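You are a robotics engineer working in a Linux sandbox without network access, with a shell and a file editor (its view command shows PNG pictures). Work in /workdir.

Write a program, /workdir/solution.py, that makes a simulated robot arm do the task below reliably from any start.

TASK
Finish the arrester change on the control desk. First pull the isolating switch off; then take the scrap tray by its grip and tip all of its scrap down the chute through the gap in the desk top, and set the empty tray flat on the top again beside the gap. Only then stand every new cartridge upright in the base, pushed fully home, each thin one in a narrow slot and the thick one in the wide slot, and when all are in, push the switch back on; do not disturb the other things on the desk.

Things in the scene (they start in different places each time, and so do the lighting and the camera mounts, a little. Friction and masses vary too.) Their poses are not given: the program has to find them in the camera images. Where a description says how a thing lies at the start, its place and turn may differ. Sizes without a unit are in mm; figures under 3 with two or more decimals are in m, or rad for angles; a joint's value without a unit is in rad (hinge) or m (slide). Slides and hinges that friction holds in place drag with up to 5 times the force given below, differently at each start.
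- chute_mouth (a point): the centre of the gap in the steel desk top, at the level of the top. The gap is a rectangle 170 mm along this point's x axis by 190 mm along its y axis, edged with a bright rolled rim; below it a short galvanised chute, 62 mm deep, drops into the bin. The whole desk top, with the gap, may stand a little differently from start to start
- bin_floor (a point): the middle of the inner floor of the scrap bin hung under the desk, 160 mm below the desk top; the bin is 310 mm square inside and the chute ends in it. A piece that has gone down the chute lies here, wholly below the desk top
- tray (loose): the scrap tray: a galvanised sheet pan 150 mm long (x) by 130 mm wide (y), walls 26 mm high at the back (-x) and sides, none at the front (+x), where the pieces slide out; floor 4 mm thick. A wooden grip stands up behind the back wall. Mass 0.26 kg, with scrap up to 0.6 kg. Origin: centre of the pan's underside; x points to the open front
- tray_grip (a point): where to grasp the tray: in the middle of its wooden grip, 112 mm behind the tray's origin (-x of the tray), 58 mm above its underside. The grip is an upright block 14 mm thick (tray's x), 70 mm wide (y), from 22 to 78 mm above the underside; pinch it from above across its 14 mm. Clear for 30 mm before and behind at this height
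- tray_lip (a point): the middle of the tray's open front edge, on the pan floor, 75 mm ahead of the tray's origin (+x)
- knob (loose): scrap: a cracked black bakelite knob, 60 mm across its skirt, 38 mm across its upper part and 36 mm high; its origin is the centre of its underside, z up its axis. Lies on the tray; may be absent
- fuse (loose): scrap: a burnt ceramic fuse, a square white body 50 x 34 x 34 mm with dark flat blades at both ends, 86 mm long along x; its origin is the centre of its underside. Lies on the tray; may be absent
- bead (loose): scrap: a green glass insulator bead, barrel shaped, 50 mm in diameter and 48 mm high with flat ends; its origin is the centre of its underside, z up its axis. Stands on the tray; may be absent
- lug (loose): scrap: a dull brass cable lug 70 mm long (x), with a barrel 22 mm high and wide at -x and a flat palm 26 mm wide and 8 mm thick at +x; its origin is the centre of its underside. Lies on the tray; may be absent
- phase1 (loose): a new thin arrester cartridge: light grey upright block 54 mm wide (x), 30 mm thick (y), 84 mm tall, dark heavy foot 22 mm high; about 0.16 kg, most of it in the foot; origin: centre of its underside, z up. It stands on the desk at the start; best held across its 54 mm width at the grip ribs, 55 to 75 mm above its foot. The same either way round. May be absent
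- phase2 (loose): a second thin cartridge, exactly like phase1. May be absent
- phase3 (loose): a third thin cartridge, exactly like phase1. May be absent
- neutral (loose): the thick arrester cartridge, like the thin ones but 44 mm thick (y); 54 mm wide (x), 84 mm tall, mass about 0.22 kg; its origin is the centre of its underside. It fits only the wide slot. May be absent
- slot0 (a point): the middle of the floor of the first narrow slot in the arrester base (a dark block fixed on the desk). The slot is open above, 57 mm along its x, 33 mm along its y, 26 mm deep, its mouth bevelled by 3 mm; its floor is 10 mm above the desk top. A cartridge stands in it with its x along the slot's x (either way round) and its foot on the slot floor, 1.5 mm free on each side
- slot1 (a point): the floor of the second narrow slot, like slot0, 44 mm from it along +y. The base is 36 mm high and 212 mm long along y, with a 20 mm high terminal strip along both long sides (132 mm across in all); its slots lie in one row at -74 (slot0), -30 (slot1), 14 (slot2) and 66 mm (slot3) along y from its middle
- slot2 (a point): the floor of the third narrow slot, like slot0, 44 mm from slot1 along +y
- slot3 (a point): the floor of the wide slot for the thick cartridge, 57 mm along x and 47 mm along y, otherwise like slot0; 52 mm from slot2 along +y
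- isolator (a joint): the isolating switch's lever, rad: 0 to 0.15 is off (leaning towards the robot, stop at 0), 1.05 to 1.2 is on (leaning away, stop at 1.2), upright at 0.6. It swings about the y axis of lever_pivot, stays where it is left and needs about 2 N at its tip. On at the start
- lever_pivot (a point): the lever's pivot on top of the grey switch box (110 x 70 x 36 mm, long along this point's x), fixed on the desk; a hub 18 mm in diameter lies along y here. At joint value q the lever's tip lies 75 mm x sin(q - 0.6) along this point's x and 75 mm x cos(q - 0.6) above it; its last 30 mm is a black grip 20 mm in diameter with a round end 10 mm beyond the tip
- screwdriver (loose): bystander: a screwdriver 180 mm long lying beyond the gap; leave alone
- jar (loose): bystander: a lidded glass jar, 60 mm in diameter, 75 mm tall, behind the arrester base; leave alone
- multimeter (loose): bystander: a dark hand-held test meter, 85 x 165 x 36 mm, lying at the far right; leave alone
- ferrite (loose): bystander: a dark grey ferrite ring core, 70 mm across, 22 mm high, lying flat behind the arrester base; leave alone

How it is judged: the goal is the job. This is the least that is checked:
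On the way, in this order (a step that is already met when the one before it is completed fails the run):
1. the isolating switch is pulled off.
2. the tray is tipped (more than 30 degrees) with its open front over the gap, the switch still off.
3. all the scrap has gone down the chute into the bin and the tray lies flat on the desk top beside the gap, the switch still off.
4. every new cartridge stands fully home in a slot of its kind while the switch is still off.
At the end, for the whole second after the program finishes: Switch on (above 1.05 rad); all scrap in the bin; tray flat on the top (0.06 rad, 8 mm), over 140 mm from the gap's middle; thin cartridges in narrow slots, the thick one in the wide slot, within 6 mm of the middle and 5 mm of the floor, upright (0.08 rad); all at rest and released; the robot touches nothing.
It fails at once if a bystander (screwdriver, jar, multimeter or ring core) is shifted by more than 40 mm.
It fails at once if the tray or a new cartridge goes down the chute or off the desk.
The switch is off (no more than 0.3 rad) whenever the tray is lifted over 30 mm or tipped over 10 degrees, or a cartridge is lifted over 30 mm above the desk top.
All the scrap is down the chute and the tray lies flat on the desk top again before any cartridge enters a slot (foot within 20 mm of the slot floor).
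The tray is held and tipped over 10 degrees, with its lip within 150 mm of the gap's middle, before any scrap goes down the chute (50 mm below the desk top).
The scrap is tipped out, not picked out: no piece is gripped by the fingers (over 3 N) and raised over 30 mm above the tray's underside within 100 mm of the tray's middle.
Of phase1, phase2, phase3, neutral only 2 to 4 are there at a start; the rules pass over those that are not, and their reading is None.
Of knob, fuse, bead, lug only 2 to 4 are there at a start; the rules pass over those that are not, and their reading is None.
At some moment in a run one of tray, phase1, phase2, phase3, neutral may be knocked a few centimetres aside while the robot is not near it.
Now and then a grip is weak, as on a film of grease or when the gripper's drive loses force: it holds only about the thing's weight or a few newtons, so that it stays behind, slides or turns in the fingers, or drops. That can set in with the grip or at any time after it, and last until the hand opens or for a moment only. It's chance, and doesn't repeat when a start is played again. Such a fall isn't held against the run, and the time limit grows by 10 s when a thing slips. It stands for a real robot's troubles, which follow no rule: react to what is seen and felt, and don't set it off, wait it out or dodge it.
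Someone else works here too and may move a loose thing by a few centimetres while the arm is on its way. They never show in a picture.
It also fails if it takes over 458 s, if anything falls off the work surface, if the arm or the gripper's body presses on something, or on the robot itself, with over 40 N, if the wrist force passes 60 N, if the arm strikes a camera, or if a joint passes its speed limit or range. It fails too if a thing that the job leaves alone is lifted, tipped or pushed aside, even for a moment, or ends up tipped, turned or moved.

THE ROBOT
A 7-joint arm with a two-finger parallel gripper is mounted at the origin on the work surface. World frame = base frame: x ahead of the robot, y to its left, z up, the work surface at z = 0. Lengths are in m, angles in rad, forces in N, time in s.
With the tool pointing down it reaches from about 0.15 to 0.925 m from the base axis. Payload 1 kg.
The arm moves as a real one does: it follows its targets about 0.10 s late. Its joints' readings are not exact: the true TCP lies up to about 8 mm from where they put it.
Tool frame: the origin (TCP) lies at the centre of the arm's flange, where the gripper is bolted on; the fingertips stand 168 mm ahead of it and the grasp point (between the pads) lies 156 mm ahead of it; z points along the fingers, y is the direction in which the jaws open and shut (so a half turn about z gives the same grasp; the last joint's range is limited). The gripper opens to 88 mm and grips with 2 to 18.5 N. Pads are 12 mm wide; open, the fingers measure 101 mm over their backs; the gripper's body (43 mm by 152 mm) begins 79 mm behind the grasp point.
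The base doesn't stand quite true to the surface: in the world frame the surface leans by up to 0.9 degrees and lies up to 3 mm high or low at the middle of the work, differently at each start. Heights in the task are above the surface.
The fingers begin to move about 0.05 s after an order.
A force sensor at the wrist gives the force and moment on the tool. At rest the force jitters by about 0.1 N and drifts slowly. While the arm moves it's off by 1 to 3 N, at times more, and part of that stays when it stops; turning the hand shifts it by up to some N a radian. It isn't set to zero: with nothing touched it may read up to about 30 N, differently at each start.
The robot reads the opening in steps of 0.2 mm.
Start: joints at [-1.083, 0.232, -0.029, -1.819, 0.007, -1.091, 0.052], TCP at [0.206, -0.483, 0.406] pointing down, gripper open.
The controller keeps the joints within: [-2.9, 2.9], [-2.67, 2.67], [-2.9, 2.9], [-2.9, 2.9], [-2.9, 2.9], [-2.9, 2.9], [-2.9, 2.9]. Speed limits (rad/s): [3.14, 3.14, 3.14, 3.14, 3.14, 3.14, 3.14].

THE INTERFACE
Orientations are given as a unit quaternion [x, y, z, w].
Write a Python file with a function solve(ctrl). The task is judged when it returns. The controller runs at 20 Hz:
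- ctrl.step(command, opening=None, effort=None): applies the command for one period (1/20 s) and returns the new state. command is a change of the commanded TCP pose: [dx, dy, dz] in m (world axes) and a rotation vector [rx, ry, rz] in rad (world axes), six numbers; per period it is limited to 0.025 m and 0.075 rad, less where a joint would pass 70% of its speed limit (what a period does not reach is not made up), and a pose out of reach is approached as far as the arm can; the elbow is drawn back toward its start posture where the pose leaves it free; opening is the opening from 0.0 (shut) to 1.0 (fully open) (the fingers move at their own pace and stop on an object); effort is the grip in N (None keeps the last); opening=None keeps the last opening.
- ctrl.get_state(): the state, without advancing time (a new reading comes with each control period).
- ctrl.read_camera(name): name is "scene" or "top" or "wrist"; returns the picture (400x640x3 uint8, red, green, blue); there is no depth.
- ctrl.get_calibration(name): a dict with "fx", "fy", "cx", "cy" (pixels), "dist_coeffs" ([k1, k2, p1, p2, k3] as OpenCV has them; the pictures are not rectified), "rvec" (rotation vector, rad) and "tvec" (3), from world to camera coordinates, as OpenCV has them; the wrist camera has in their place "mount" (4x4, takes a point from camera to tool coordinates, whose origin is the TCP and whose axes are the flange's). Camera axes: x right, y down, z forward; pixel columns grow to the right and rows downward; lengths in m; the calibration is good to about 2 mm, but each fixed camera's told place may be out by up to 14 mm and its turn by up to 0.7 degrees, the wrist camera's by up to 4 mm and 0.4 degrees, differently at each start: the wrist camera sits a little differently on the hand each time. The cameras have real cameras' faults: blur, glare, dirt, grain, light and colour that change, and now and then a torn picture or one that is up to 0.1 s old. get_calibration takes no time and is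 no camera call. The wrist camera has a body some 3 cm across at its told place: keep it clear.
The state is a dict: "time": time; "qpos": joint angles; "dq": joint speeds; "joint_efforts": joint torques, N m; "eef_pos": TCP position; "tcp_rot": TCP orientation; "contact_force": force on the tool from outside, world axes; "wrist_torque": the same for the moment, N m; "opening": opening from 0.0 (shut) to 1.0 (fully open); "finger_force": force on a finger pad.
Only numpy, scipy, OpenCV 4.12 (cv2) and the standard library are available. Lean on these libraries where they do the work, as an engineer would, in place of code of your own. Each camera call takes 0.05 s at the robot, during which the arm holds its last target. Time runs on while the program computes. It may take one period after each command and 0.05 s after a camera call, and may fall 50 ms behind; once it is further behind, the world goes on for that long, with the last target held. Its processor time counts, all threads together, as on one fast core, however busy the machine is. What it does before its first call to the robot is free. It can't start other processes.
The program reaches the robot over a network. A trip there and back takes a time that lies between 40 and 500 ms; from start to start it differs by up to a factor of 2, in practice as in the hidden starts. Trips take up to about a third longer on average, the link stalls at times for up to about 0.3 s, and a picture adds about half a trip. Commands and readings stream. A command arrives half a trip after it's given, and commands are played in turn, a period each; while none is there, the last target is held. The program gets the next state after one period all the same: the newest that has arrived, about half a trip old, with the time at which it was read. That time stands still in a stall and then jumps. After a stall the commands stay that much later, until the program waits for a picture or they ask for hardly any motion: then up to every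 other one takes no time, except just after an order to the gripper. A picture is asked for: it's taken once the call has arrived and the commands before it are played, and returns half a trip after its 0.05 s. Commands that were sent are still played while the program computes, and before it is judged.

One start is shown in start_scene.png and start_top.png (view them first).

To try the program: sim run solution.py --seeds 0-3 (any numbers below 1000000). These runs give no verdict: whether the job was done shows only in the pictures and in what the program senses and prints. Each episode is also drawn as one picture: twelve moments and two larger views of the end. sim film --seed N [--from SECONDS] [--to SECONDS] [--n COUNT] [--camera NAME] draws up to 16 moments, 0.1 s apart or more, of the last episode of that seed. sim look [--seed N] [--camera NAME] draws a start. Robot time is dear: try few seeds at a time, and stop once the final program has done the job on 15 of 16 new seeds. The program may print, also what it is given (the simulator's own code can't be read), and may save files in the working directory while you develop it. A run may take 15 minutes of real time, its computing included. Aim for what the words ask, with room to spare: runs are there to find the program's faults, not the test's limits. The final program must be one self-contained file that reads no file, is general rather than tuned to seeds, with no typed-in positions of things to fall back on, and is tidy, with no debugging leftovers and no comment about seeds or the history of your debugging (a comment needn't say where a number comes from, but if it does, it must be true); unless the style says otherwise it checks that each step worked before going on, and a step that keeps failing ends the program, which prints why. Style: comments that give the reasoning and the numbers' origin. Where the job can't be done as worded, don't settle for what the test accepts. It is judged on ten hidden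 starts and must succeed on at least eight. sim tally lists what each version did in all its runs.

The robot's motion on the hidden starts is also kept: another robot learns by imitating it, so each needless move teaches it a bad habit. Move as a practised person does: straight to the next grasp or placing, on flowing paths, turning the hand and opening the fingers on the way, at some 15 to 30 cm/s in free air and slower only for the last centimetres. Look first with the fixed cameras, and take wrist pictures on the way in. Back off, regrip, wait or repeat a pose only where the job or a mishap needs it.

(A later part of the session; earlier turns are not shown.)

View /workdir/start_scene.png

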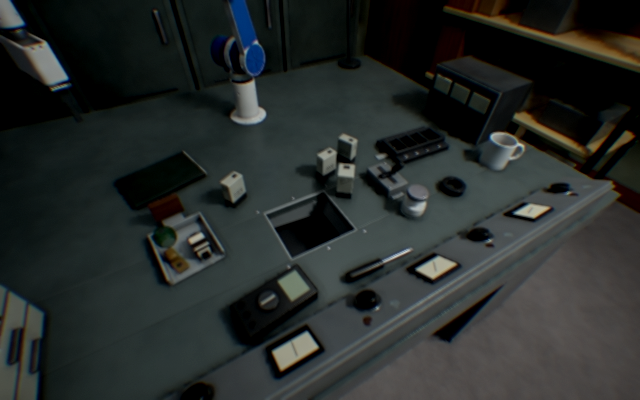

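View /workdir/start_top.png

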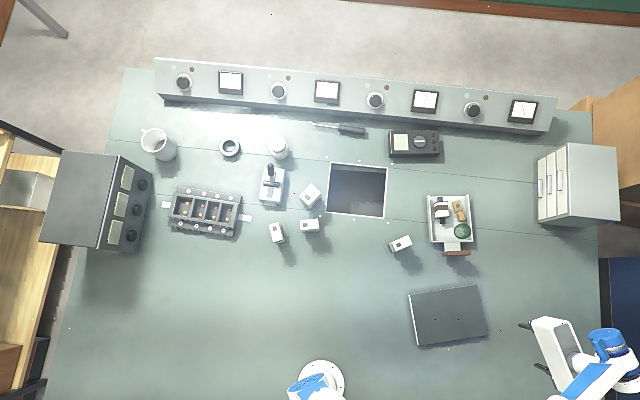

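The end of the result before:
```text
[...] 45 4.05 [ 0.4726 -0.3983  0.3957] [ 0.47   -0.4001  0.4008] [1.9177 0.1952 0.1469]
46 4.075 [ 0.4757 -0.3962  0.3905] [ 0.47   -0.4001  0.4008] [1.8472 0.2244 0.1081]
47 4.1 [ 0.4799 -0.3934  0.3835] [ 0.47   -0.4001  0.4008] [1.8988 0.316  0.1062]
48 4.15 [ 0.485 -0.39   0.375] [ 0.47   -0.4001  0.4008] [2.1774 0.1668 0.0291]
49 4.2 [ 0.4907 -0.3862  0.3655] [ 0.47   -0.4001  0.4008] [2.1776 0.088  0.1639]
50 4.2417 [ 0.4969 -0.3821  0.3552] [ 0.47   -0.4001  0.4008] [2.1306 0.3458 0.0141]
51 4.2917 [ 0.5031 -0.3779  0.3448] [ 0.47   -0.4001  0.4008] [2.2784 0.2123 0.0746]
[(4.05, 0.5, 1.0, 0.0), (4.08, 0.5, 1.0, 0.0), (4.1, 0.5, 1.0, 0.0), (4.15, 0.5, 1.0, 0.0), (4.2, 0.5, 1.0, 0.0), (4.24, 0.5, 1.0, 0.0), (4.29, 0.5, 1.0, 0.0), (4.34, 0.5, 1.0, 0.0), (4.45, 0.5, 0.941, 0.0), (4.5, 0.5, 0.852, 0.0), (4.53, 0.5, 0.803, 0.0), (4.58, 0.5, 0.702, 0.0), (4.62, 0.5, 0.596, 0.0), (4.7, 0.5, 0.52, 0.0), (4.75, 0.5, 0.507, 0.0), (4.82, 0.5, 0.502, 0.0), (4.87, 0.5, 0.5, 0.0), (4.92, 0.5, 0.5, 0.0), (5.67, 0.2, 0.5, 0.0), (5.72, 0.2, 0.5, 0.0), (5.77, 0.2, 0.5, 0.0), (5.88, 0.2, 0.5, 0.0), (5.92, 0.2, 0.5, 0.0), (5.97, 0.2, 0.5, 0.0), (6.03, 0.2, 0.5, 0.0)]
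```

```bash
cd /workdir; python3 - <<'E'
import sys; sys.path.insert(0,'/workdir/dev')
from util import *
d=pickle.load(open('data/survey.pkl','rb'))
I={n:im for n,c,im,st in d['pics']}
def big(n,x0,y0,x1,y1,k):
    im=cv2.resize(I[n][y0:y1,x0:x1],None,fx=k,fy=k,interpolation=cv2.INTER_CUBIC)
    for x in range((x0//20+1)*20,x1,20): cv2.putText(im,str(x),(int((x-x0+.5)*k)-12,12),0,0.4,(255,0,0),1); cv2.line(im,(int((x-x0+.5)*k),14),(int((x-x0+.5)*k),22),(255,0,0))
    for y in range((y0//20+1)*20,y1,20): cv2.putText(im,str(y),(10,int((y-y0+.5)*k)+4),0,0.4,(255,0,0),1); cv2.line(im,(0,int((y-y0+.5)*k)),(8,int((y-y0+.5)*k)),(255,0,0))
    return im
save('a',np.hstack([big('base',230,0,530,400,3),big('base_lo',230,0,570,400,3)]))
save('b',np.vstack([np.hstack([big('switch',220,20,430,260,4),big('switch2',270,70,530,310,4)]),np.hstack([big('cart_lo',270,130,480,320,4),big('cart',380,100,640,290,4)])]))
E
```

View /workdir/pics/a.png

View /workdir/pics/b.png

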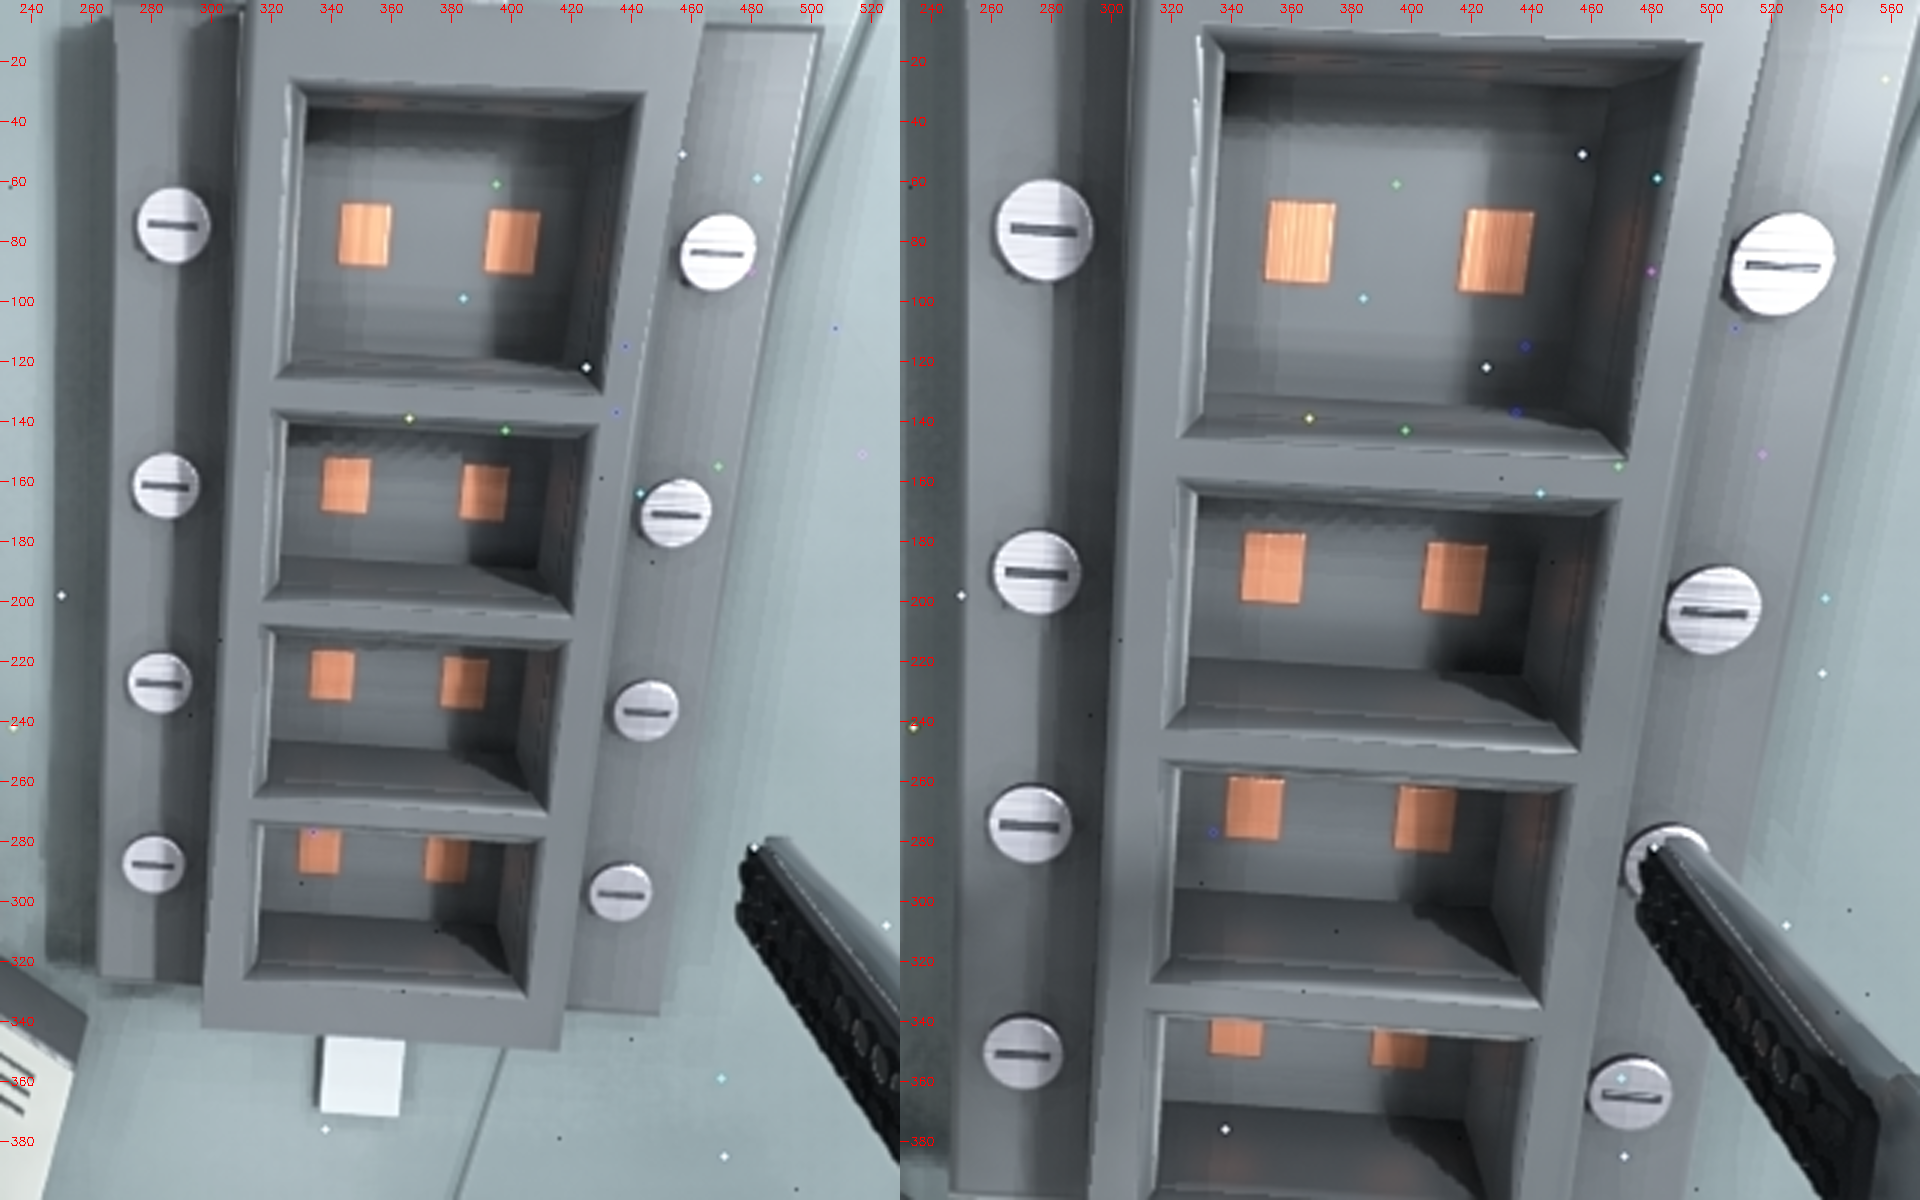

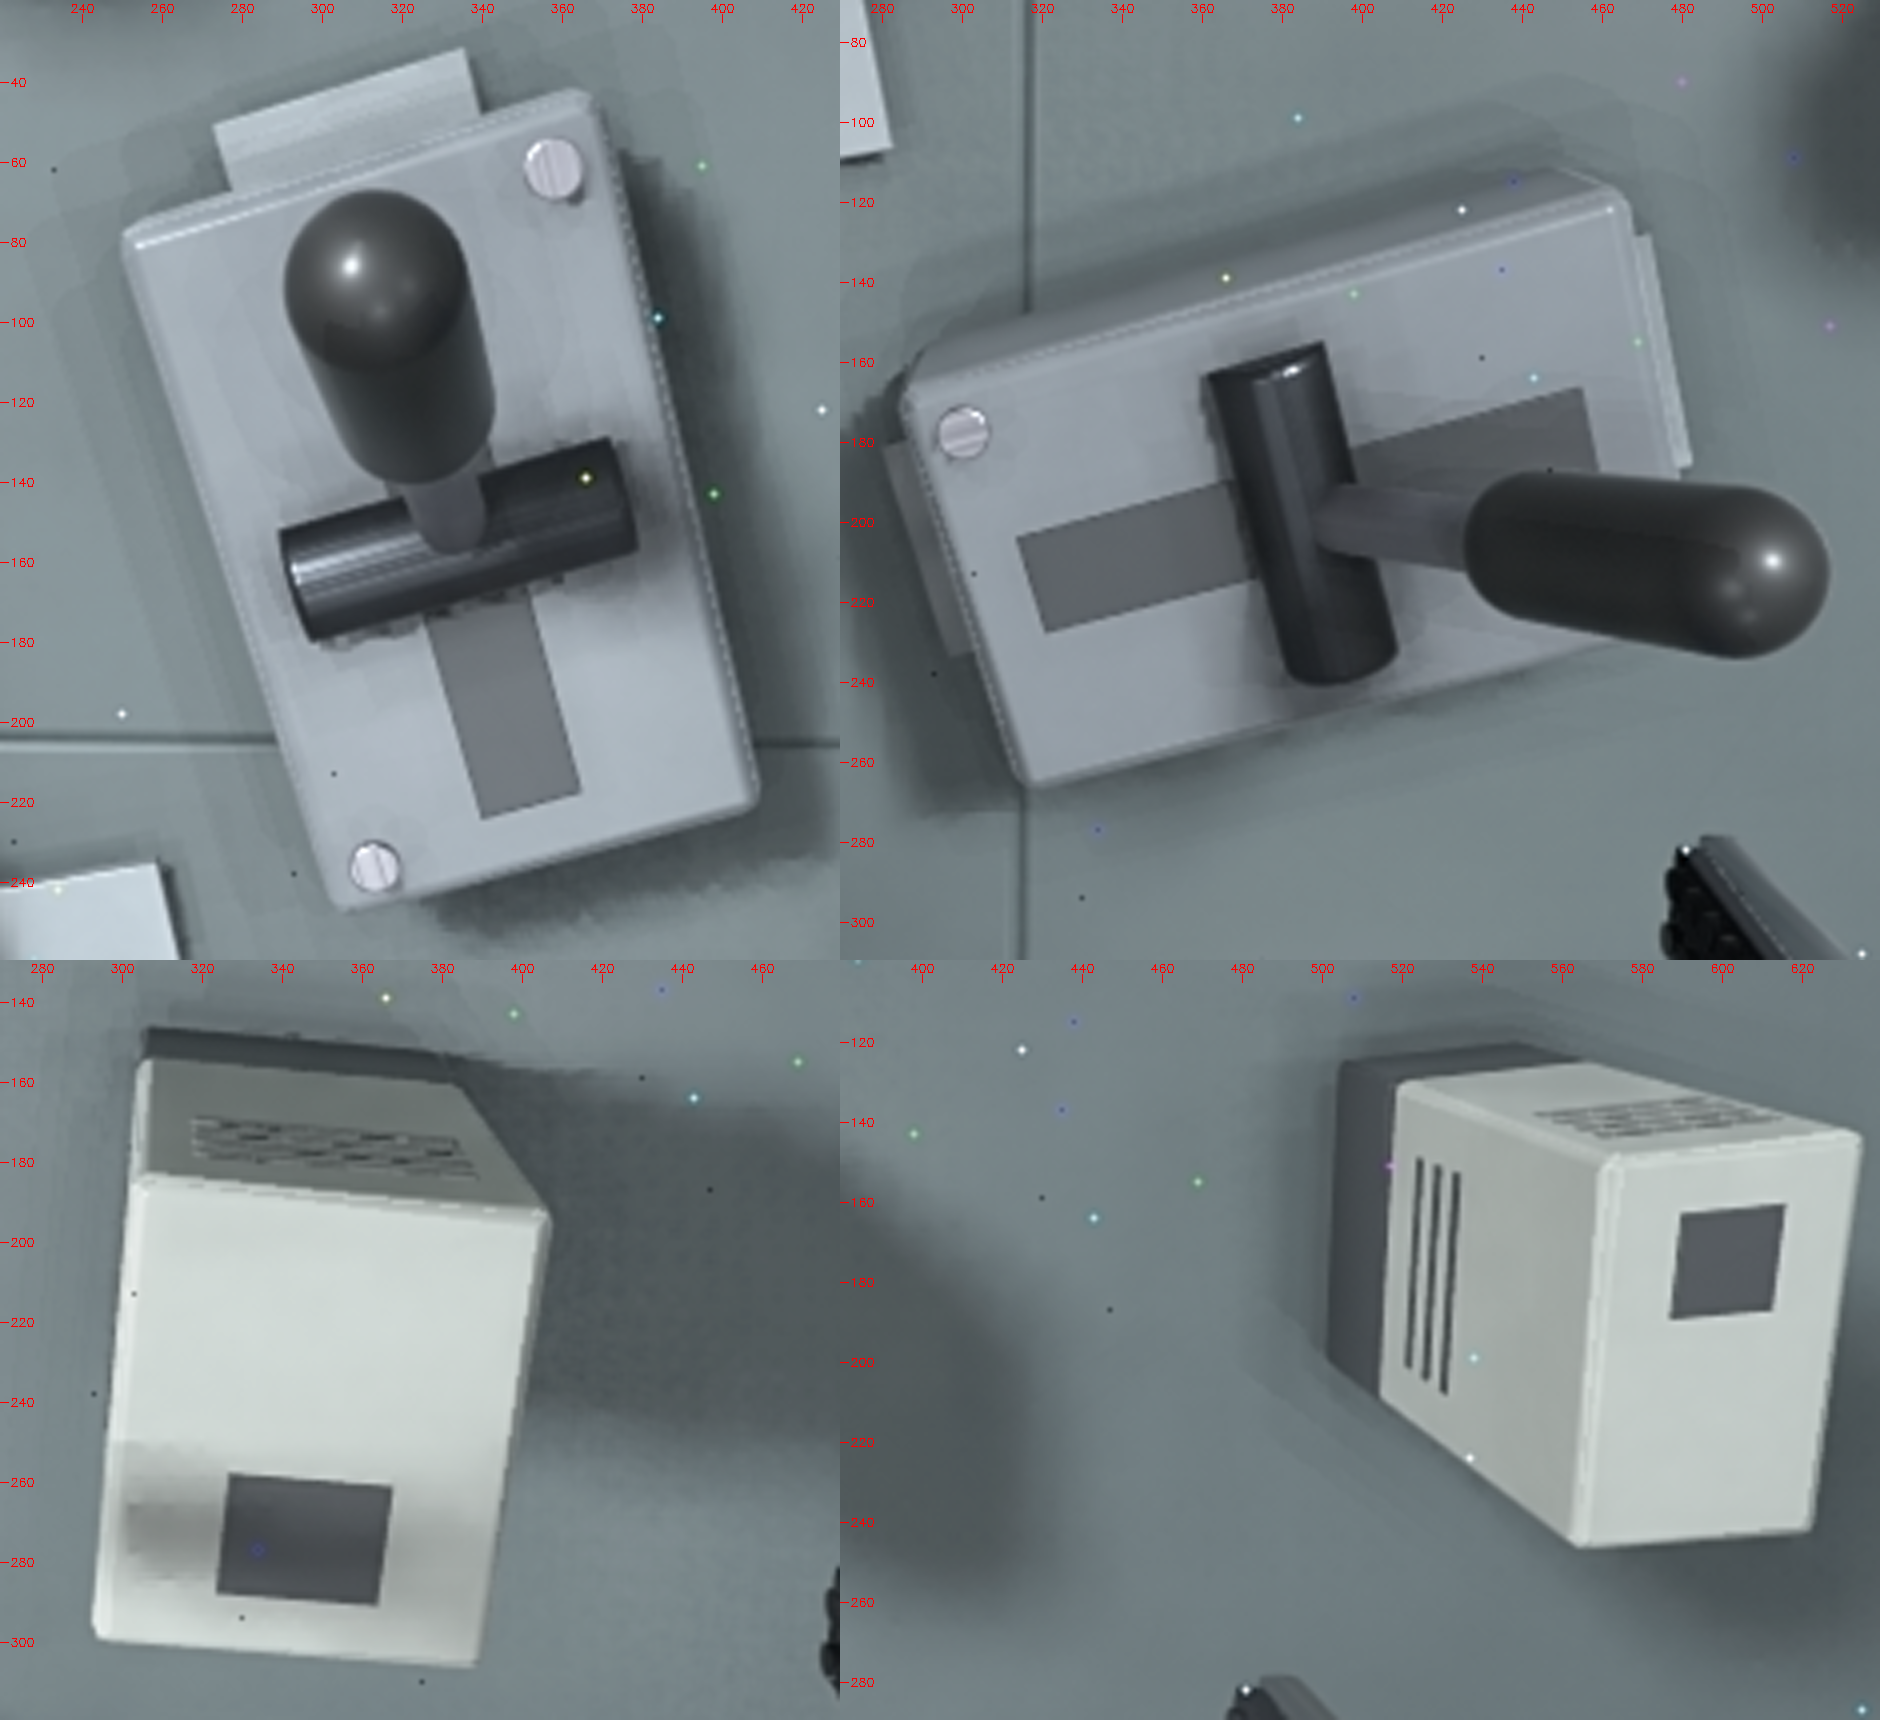

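```bash
cd /workdir; cat > dev/meas.py <<'E'
import sys; sys.path.insert(0,'/workdir/dev')
from util import *
from scipy.spatial.transform import Rotation as Ro
np.set_printoptions(precision=1,suppress=True,linewidth=160)
d=pickle.load(open('data/survey.pkl','rb')); c=d['cal']['wrist']
S={n:st for n,_,im,st in d['pics']}
def px(P,x0,y0,k,ox=0,oy=0): P=np.array(P,float); return (P-[ox,oy])/k-0.5+[x0,y0]
def pnp(O,U,name):
    ok,r,t=cv2.solvePnP(np.array(O,float),U,K(c),c['dist_coeffs'],flags=cv2.SOLVEPNP_SQPNP)
    r,t=cv2.solvePnPRefineLM(np.array(O,float),U,K(c),c['dist_coeffs'],r,t)
    e=cv2.projectPoints(np.array(O,float),r,t,K(c),c['dist_coeffs'])[0][:,0]-U
    R=cv2.Rodrigues(r)[0]; st=S[name]; Rt=Ro.from_quat(st['tcp_rot']).as_matrix(); M=c['mount']
    print(name,'rms',e.std().round(2),'world',1e3*(Rt@(M[:3,:3]@t[:,0]/1e3+M[:3,3])+st['eef_pos']),Ro.from_matrix(Rt@M[:3,:3]@R).as_euler('xyz',degrees=True))
    return R,t[:,0]
def rays(T,U):
    n=cv2.undistortPoints(U[:,None],K(c),c['dist_coeffs'])[:,0]; return -T[0].T@T[1],np.c_[n,np.ones(len(n))]@T[0]
def back(T,U,z):
    o,D=rays(T,U); return o+D*((z-o[2])/D[:,2])[:,None]
def tri(T1,U1,T2,U2):
    o1,D1=rays(T1,U1);o2,D2=rays(T2,U2); out=[]
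    for a,b in zip(D1,D2):
        s=np.linalg.lstsq(np.c_[a,-b],o2-o1,rcond=None)[0]; out.append((o1+a*s[0]+o2+b*s[1])/2)
    return np.array(out)
def mouth(y,h): return [(-31.5,y+h,36),(31.5,y+h,36),(31.5,y-h,36),(-31.5,y-h,36)]
O=mouth(66,26.5)+mouth(14,19.5)+mouth(-30,19.5)+mouth(-74,19.5)
A=lambda P:px(P,230,0,3); B=lambda P:px(P,230,0,3,900)
T1=pnp(O,A([(283,78),(647,92),(603,396),(273,378),(272,408),(600,423),(573,617),(262,598),(260,623),(571,640),(548,815),(252,797),(250,820),(546,838),(527,997),(243,980)]),'base')
T2=pnp(O[:13],B([(1199,24),(1702,42),(1629,460),(1177,436),(1176,477),(1623,501),(1578,752),(1162,727),(1160,758),(1574,785),(1542,1008),(1148,982),(1146,1009)]),'base_lo')
s1=A([(173,225),(717,253),(165,487),(675,515),(159,684),(646,713),(153,865),(621,895)]); s2=B([(1044,231),(1782,266),(1036,573),(1714,612),(1029,825),(1668,870),(1022,1055),(1631,1096)])
print('screws',tri(T1,s1,T2,s2)); print(back(T1,s1,23)); print('screw width',back(T1,A([(137,225),(210,225)]),23))
c1=A([(342,203),(391,205),(387,267),(338,265),(489,209),(541,211),(535,275),(484,273)]); c2=B([(1271,200),(1335,203),(1329,284),(1264,281),(1466,209),(1534,212),(1524,295),(1458,291)])
print('copper',tri(T1,c1,T2,c2)); print(back(T1,c1,10.3)); print(back(T1,A([(325,457),(371,459),(367,514),(321,512)]),10.3))
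print('top',back(T1,A([(202,1028),(560,1050),(704,20),(245,20)]),36)); print('strip',back(T1,A([(100,976),(659,1015),(822,29),(115,20)]),20))
print('tab',back(T1,A([(319,1112),(399,1116)]),4),back(T1,A([(319,1112),(399,1116)]),8))
# switch
A=lambda P:px(P,220,20,4); B=lambda P:px(P,270,70,4,840)
T1=pnp([(55,35,34),(55,-35,34),(-55,-35,34),(-55,35,34)],A([(118,228),(590,82),(764,806),(336,916)]),'switch')
T2=pnp([(55,35,34),(55,-35,34),(-55,-35,34),(-55,35,34)],B([(1624,182),(1712,624),(1020,793),(895,385)]),'switch2')
print('ball',tri(T1,A([(376,282)]),T2,B([(1743,572)])))
print('hubc',tri(T1,A([(458,538)]),T2,B([(1305,510)])))
print('hub',back(T1,A([(279,531),(611,437),(637,548),(311,641)]),45))
print('stripe',back(T1,A([(481,819),(581,792)]),36),back(T2,B([(1016,538),(1044,633),(1583,387)]),36))
print('screw',back(T1,A([(553,168),(375,866)]),38)); print('tab',back(T1,A([(213,125),(464,46)]),3))
# cartridges
A=lambda P:px(P,270,130,4,0,960); B=lambda P:px(P,380,100,4,840,960)
T1=pnp([(-27,22,83.3),(-27,-22,83.3),(27,-22,83.3),(27,22,83.3),(-27,22,22),(-27,-22,22)][::1],A([(554,1212),(131,1176),(90,1640),(478,1669),(459,1085),(139,1058)])[[0,1,2,3,4,5]],'cart_lo')
print('win',back(T1,A([(229,1472),(393,1486),(379,1606),(216,1593)]),84))
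T2=pnp([(27,15,83.3),(27,-15,83.3),(-27,-15,83.3),(-27,15,83.3),(27,15,22),(-27,15,22),(27,-15,22),(27,15,0),(-27,15,0)],B([(1603,1157),(1863,1133),(1812,1530),(1576,1549),(1398,1082),(1379,1397),(1592,1062),(1338,1060),(1326,1358)]),'cart')
print('win',back(T2,B([(1681,1213),(1786,1203),(1773,1310),(1669,1320)]),84))
o,D=rays(T2,B([(1420,1158),(1408,1368),(1438,1165),(1457,1173),(1443,1393)])); print('vents',o+D*((15-o[1])/D[:,1])[:,None])
# tray
A=lambda P:px(P,0,0,1,-.5,400-.5)
T=pnp([(-75,-65,26),(75,-65,26),(75,65,26),(-75,65,26)],A([(169,709),(406,671),(384,454),(105,497)]),'tray_lo2')
E
python3 dev/meas.py; python3 - <<'E'
import sys; sys.path.insert(0,'/workdir/dev')
from util import *
d=pickle.load(open('/workdir/data/survey.pkl','rb'))
I={n:im for n,c,im,st in d['pics']}
def big(im,x0,y0,x1,y1,k): return cv2.resize(im[y0:y1,x0:x1],None,fx=k,fy=k,interpolation=cv2.INTER_CUBIC)
save('a',np.hstack([big(I['tray_lo'],220,60,500,380,3),big(I['tray_lo2'],0,40,420,360,3)]))
g=lambda im:(255*(im/255.)**0.6).astype(np.uint8)
save('b',np.vstack([big(g(im),130,260,570,400,3) for im in (load(0)['img']['wrist'][0],load(1)['img']['wrist'][0],I['start'])]))
E
```

View /workdir/pics/a.png

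View /workdir/pics/b.png

```text
base rms 0.49 world [478.9 359.9   5.5] [ 0.8 -1.7 10.3]
base_lo rms 0.38 world [478.3 360.4   5.8] [ 0.7 -1.5 10.2]
screws [[-52.3  65.9  25.4]
 [ 52.6  65.4  22. ]
 [-53.3  13.1  19.4]
 [ 52.4  13.9  22.8]
 [-53.3 -30.8  21. ]
 [ 51.6 -29.3  25.2]
 [-53.2 -73.7  23.6]
 [ 52.8 -74.5  22.1]]
[[-52.6  65.9  23. ]
 [ 52.3  65.4  23. ]
 [-53.   13.9  23. ]
 [ 52.2  13.8  23. ]
 [-53.2 -30.   23. ]
 [ 52.3 -30.1  23. ]
 [-53.4 -74.   23. ]
 [ 52.3 -74.2  23. ]]
screw width [[-59.6  65.5  23. ]
 [-45.4  66.3  23. ]]
copper [[-19.9  71.5  16.1]
 [ -9.8  71.4   8.3]
 [ -9.6  59.5   8.4]
 [-19.6  59.2   5.8]
 [  9.9  71.5   9.4]
 [ 20.9  71.4   5.8]
 [ 21.2  59.    5.6]
 [ 10.3  59.3   9. ]]
[[-19.8  71.4  10.3]
 [ -9.9  71.5  10.3]
 [ -9.7  59.5  10.3]
 [-19.8  59.4  10.3]
 [  9.8  71.5  10.3]
 [ 20.2  71.6  10.3]
 [ 20.5  59.3  10.3]
 [ 10.1  59.2  10.3]]
[[-19.9  19.6  10.3]
 [-10.   19.7  10.3]
 [-10.    7.5  10.3]
 [-20.    7.4  10.3]]
top [[ -40.  -106.6   36. ]
 [  39.8 -106.1   36. ]
 [  39.8  103.8   36. ]
 [ -39.4  101.    36. ]]
strip [[ -65.4 -105.4   20. ]
 [  65.4 -106.    20. ]
 [  65.1  104.4   20. ]
 [ -64.5  101.2   20. ]]
tab [[ -10.9 -151.5    4. ]
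 [   9.5 -151.1    4. ]] [[ -11.1 -148.4    8. ]
 [   9.  -148.     8. ]]
switch rms 0.06 world [578.6 161.    0.1] [-1.4  2.2 16.1]
switch2 rms 0.33 world [580.7 162.6   3.8] [-0.9 -1.7 16. ]
ball [[ 40.5  -1.  102.7]]
hubc [[-0.5 -0.2 36.7]]
hub [[  8.3  24.   45. ]
 [  8.2 -25.6  45. ]
 [ -8.2 -25.3  45. ]
 [ -8.6  24.2  45. ]]
stripe [[-44.8   8.   36. ]
 [-44.6  -8.2  36. ]] [[-43.7   7.3  36. ]
 [-43.8  -8.8  36. ]
 [ 43.5   7.5  36. ]]
screw [[ 45.5 -27.1  38. ]
 [-47.2  25.9  38. ]]
tab [[ 67.3  21.    3. ]
 [ 67.3 -20.1   3. ]]
cart_lo rms 0.2 world [444.8  86.8  -1.1] [ -1.3   0.6 140.1]
win [[ 5.1 -8.6 84. ]
 [ 5.1  9.3 84. ]
 [19.7  9.6 84. ]
 [19.7 -8.6 84. ]]
cart rms 0.42 world [ 463.6 -184.4   -4.6] [ 0.3 -1.5  5.7]
win [[19.1  5.7 84. ]
 [19.1 -6.6 84. ]
 [ 4.9 -6.6 84. ]
 [ 4.8  5.8 84. ]]
vents [[ 16.8  15.   32.5]
 [-18.1  15.   32.2]
 [ 17.   15.   38.7]
 [ 17.   15.   44.8]
 [-18.2  15.   44.5]]
tray_lo2 rms 0.06 world [ 491.7 -394.     2.6] [   0.9    2.  -149.9]
```

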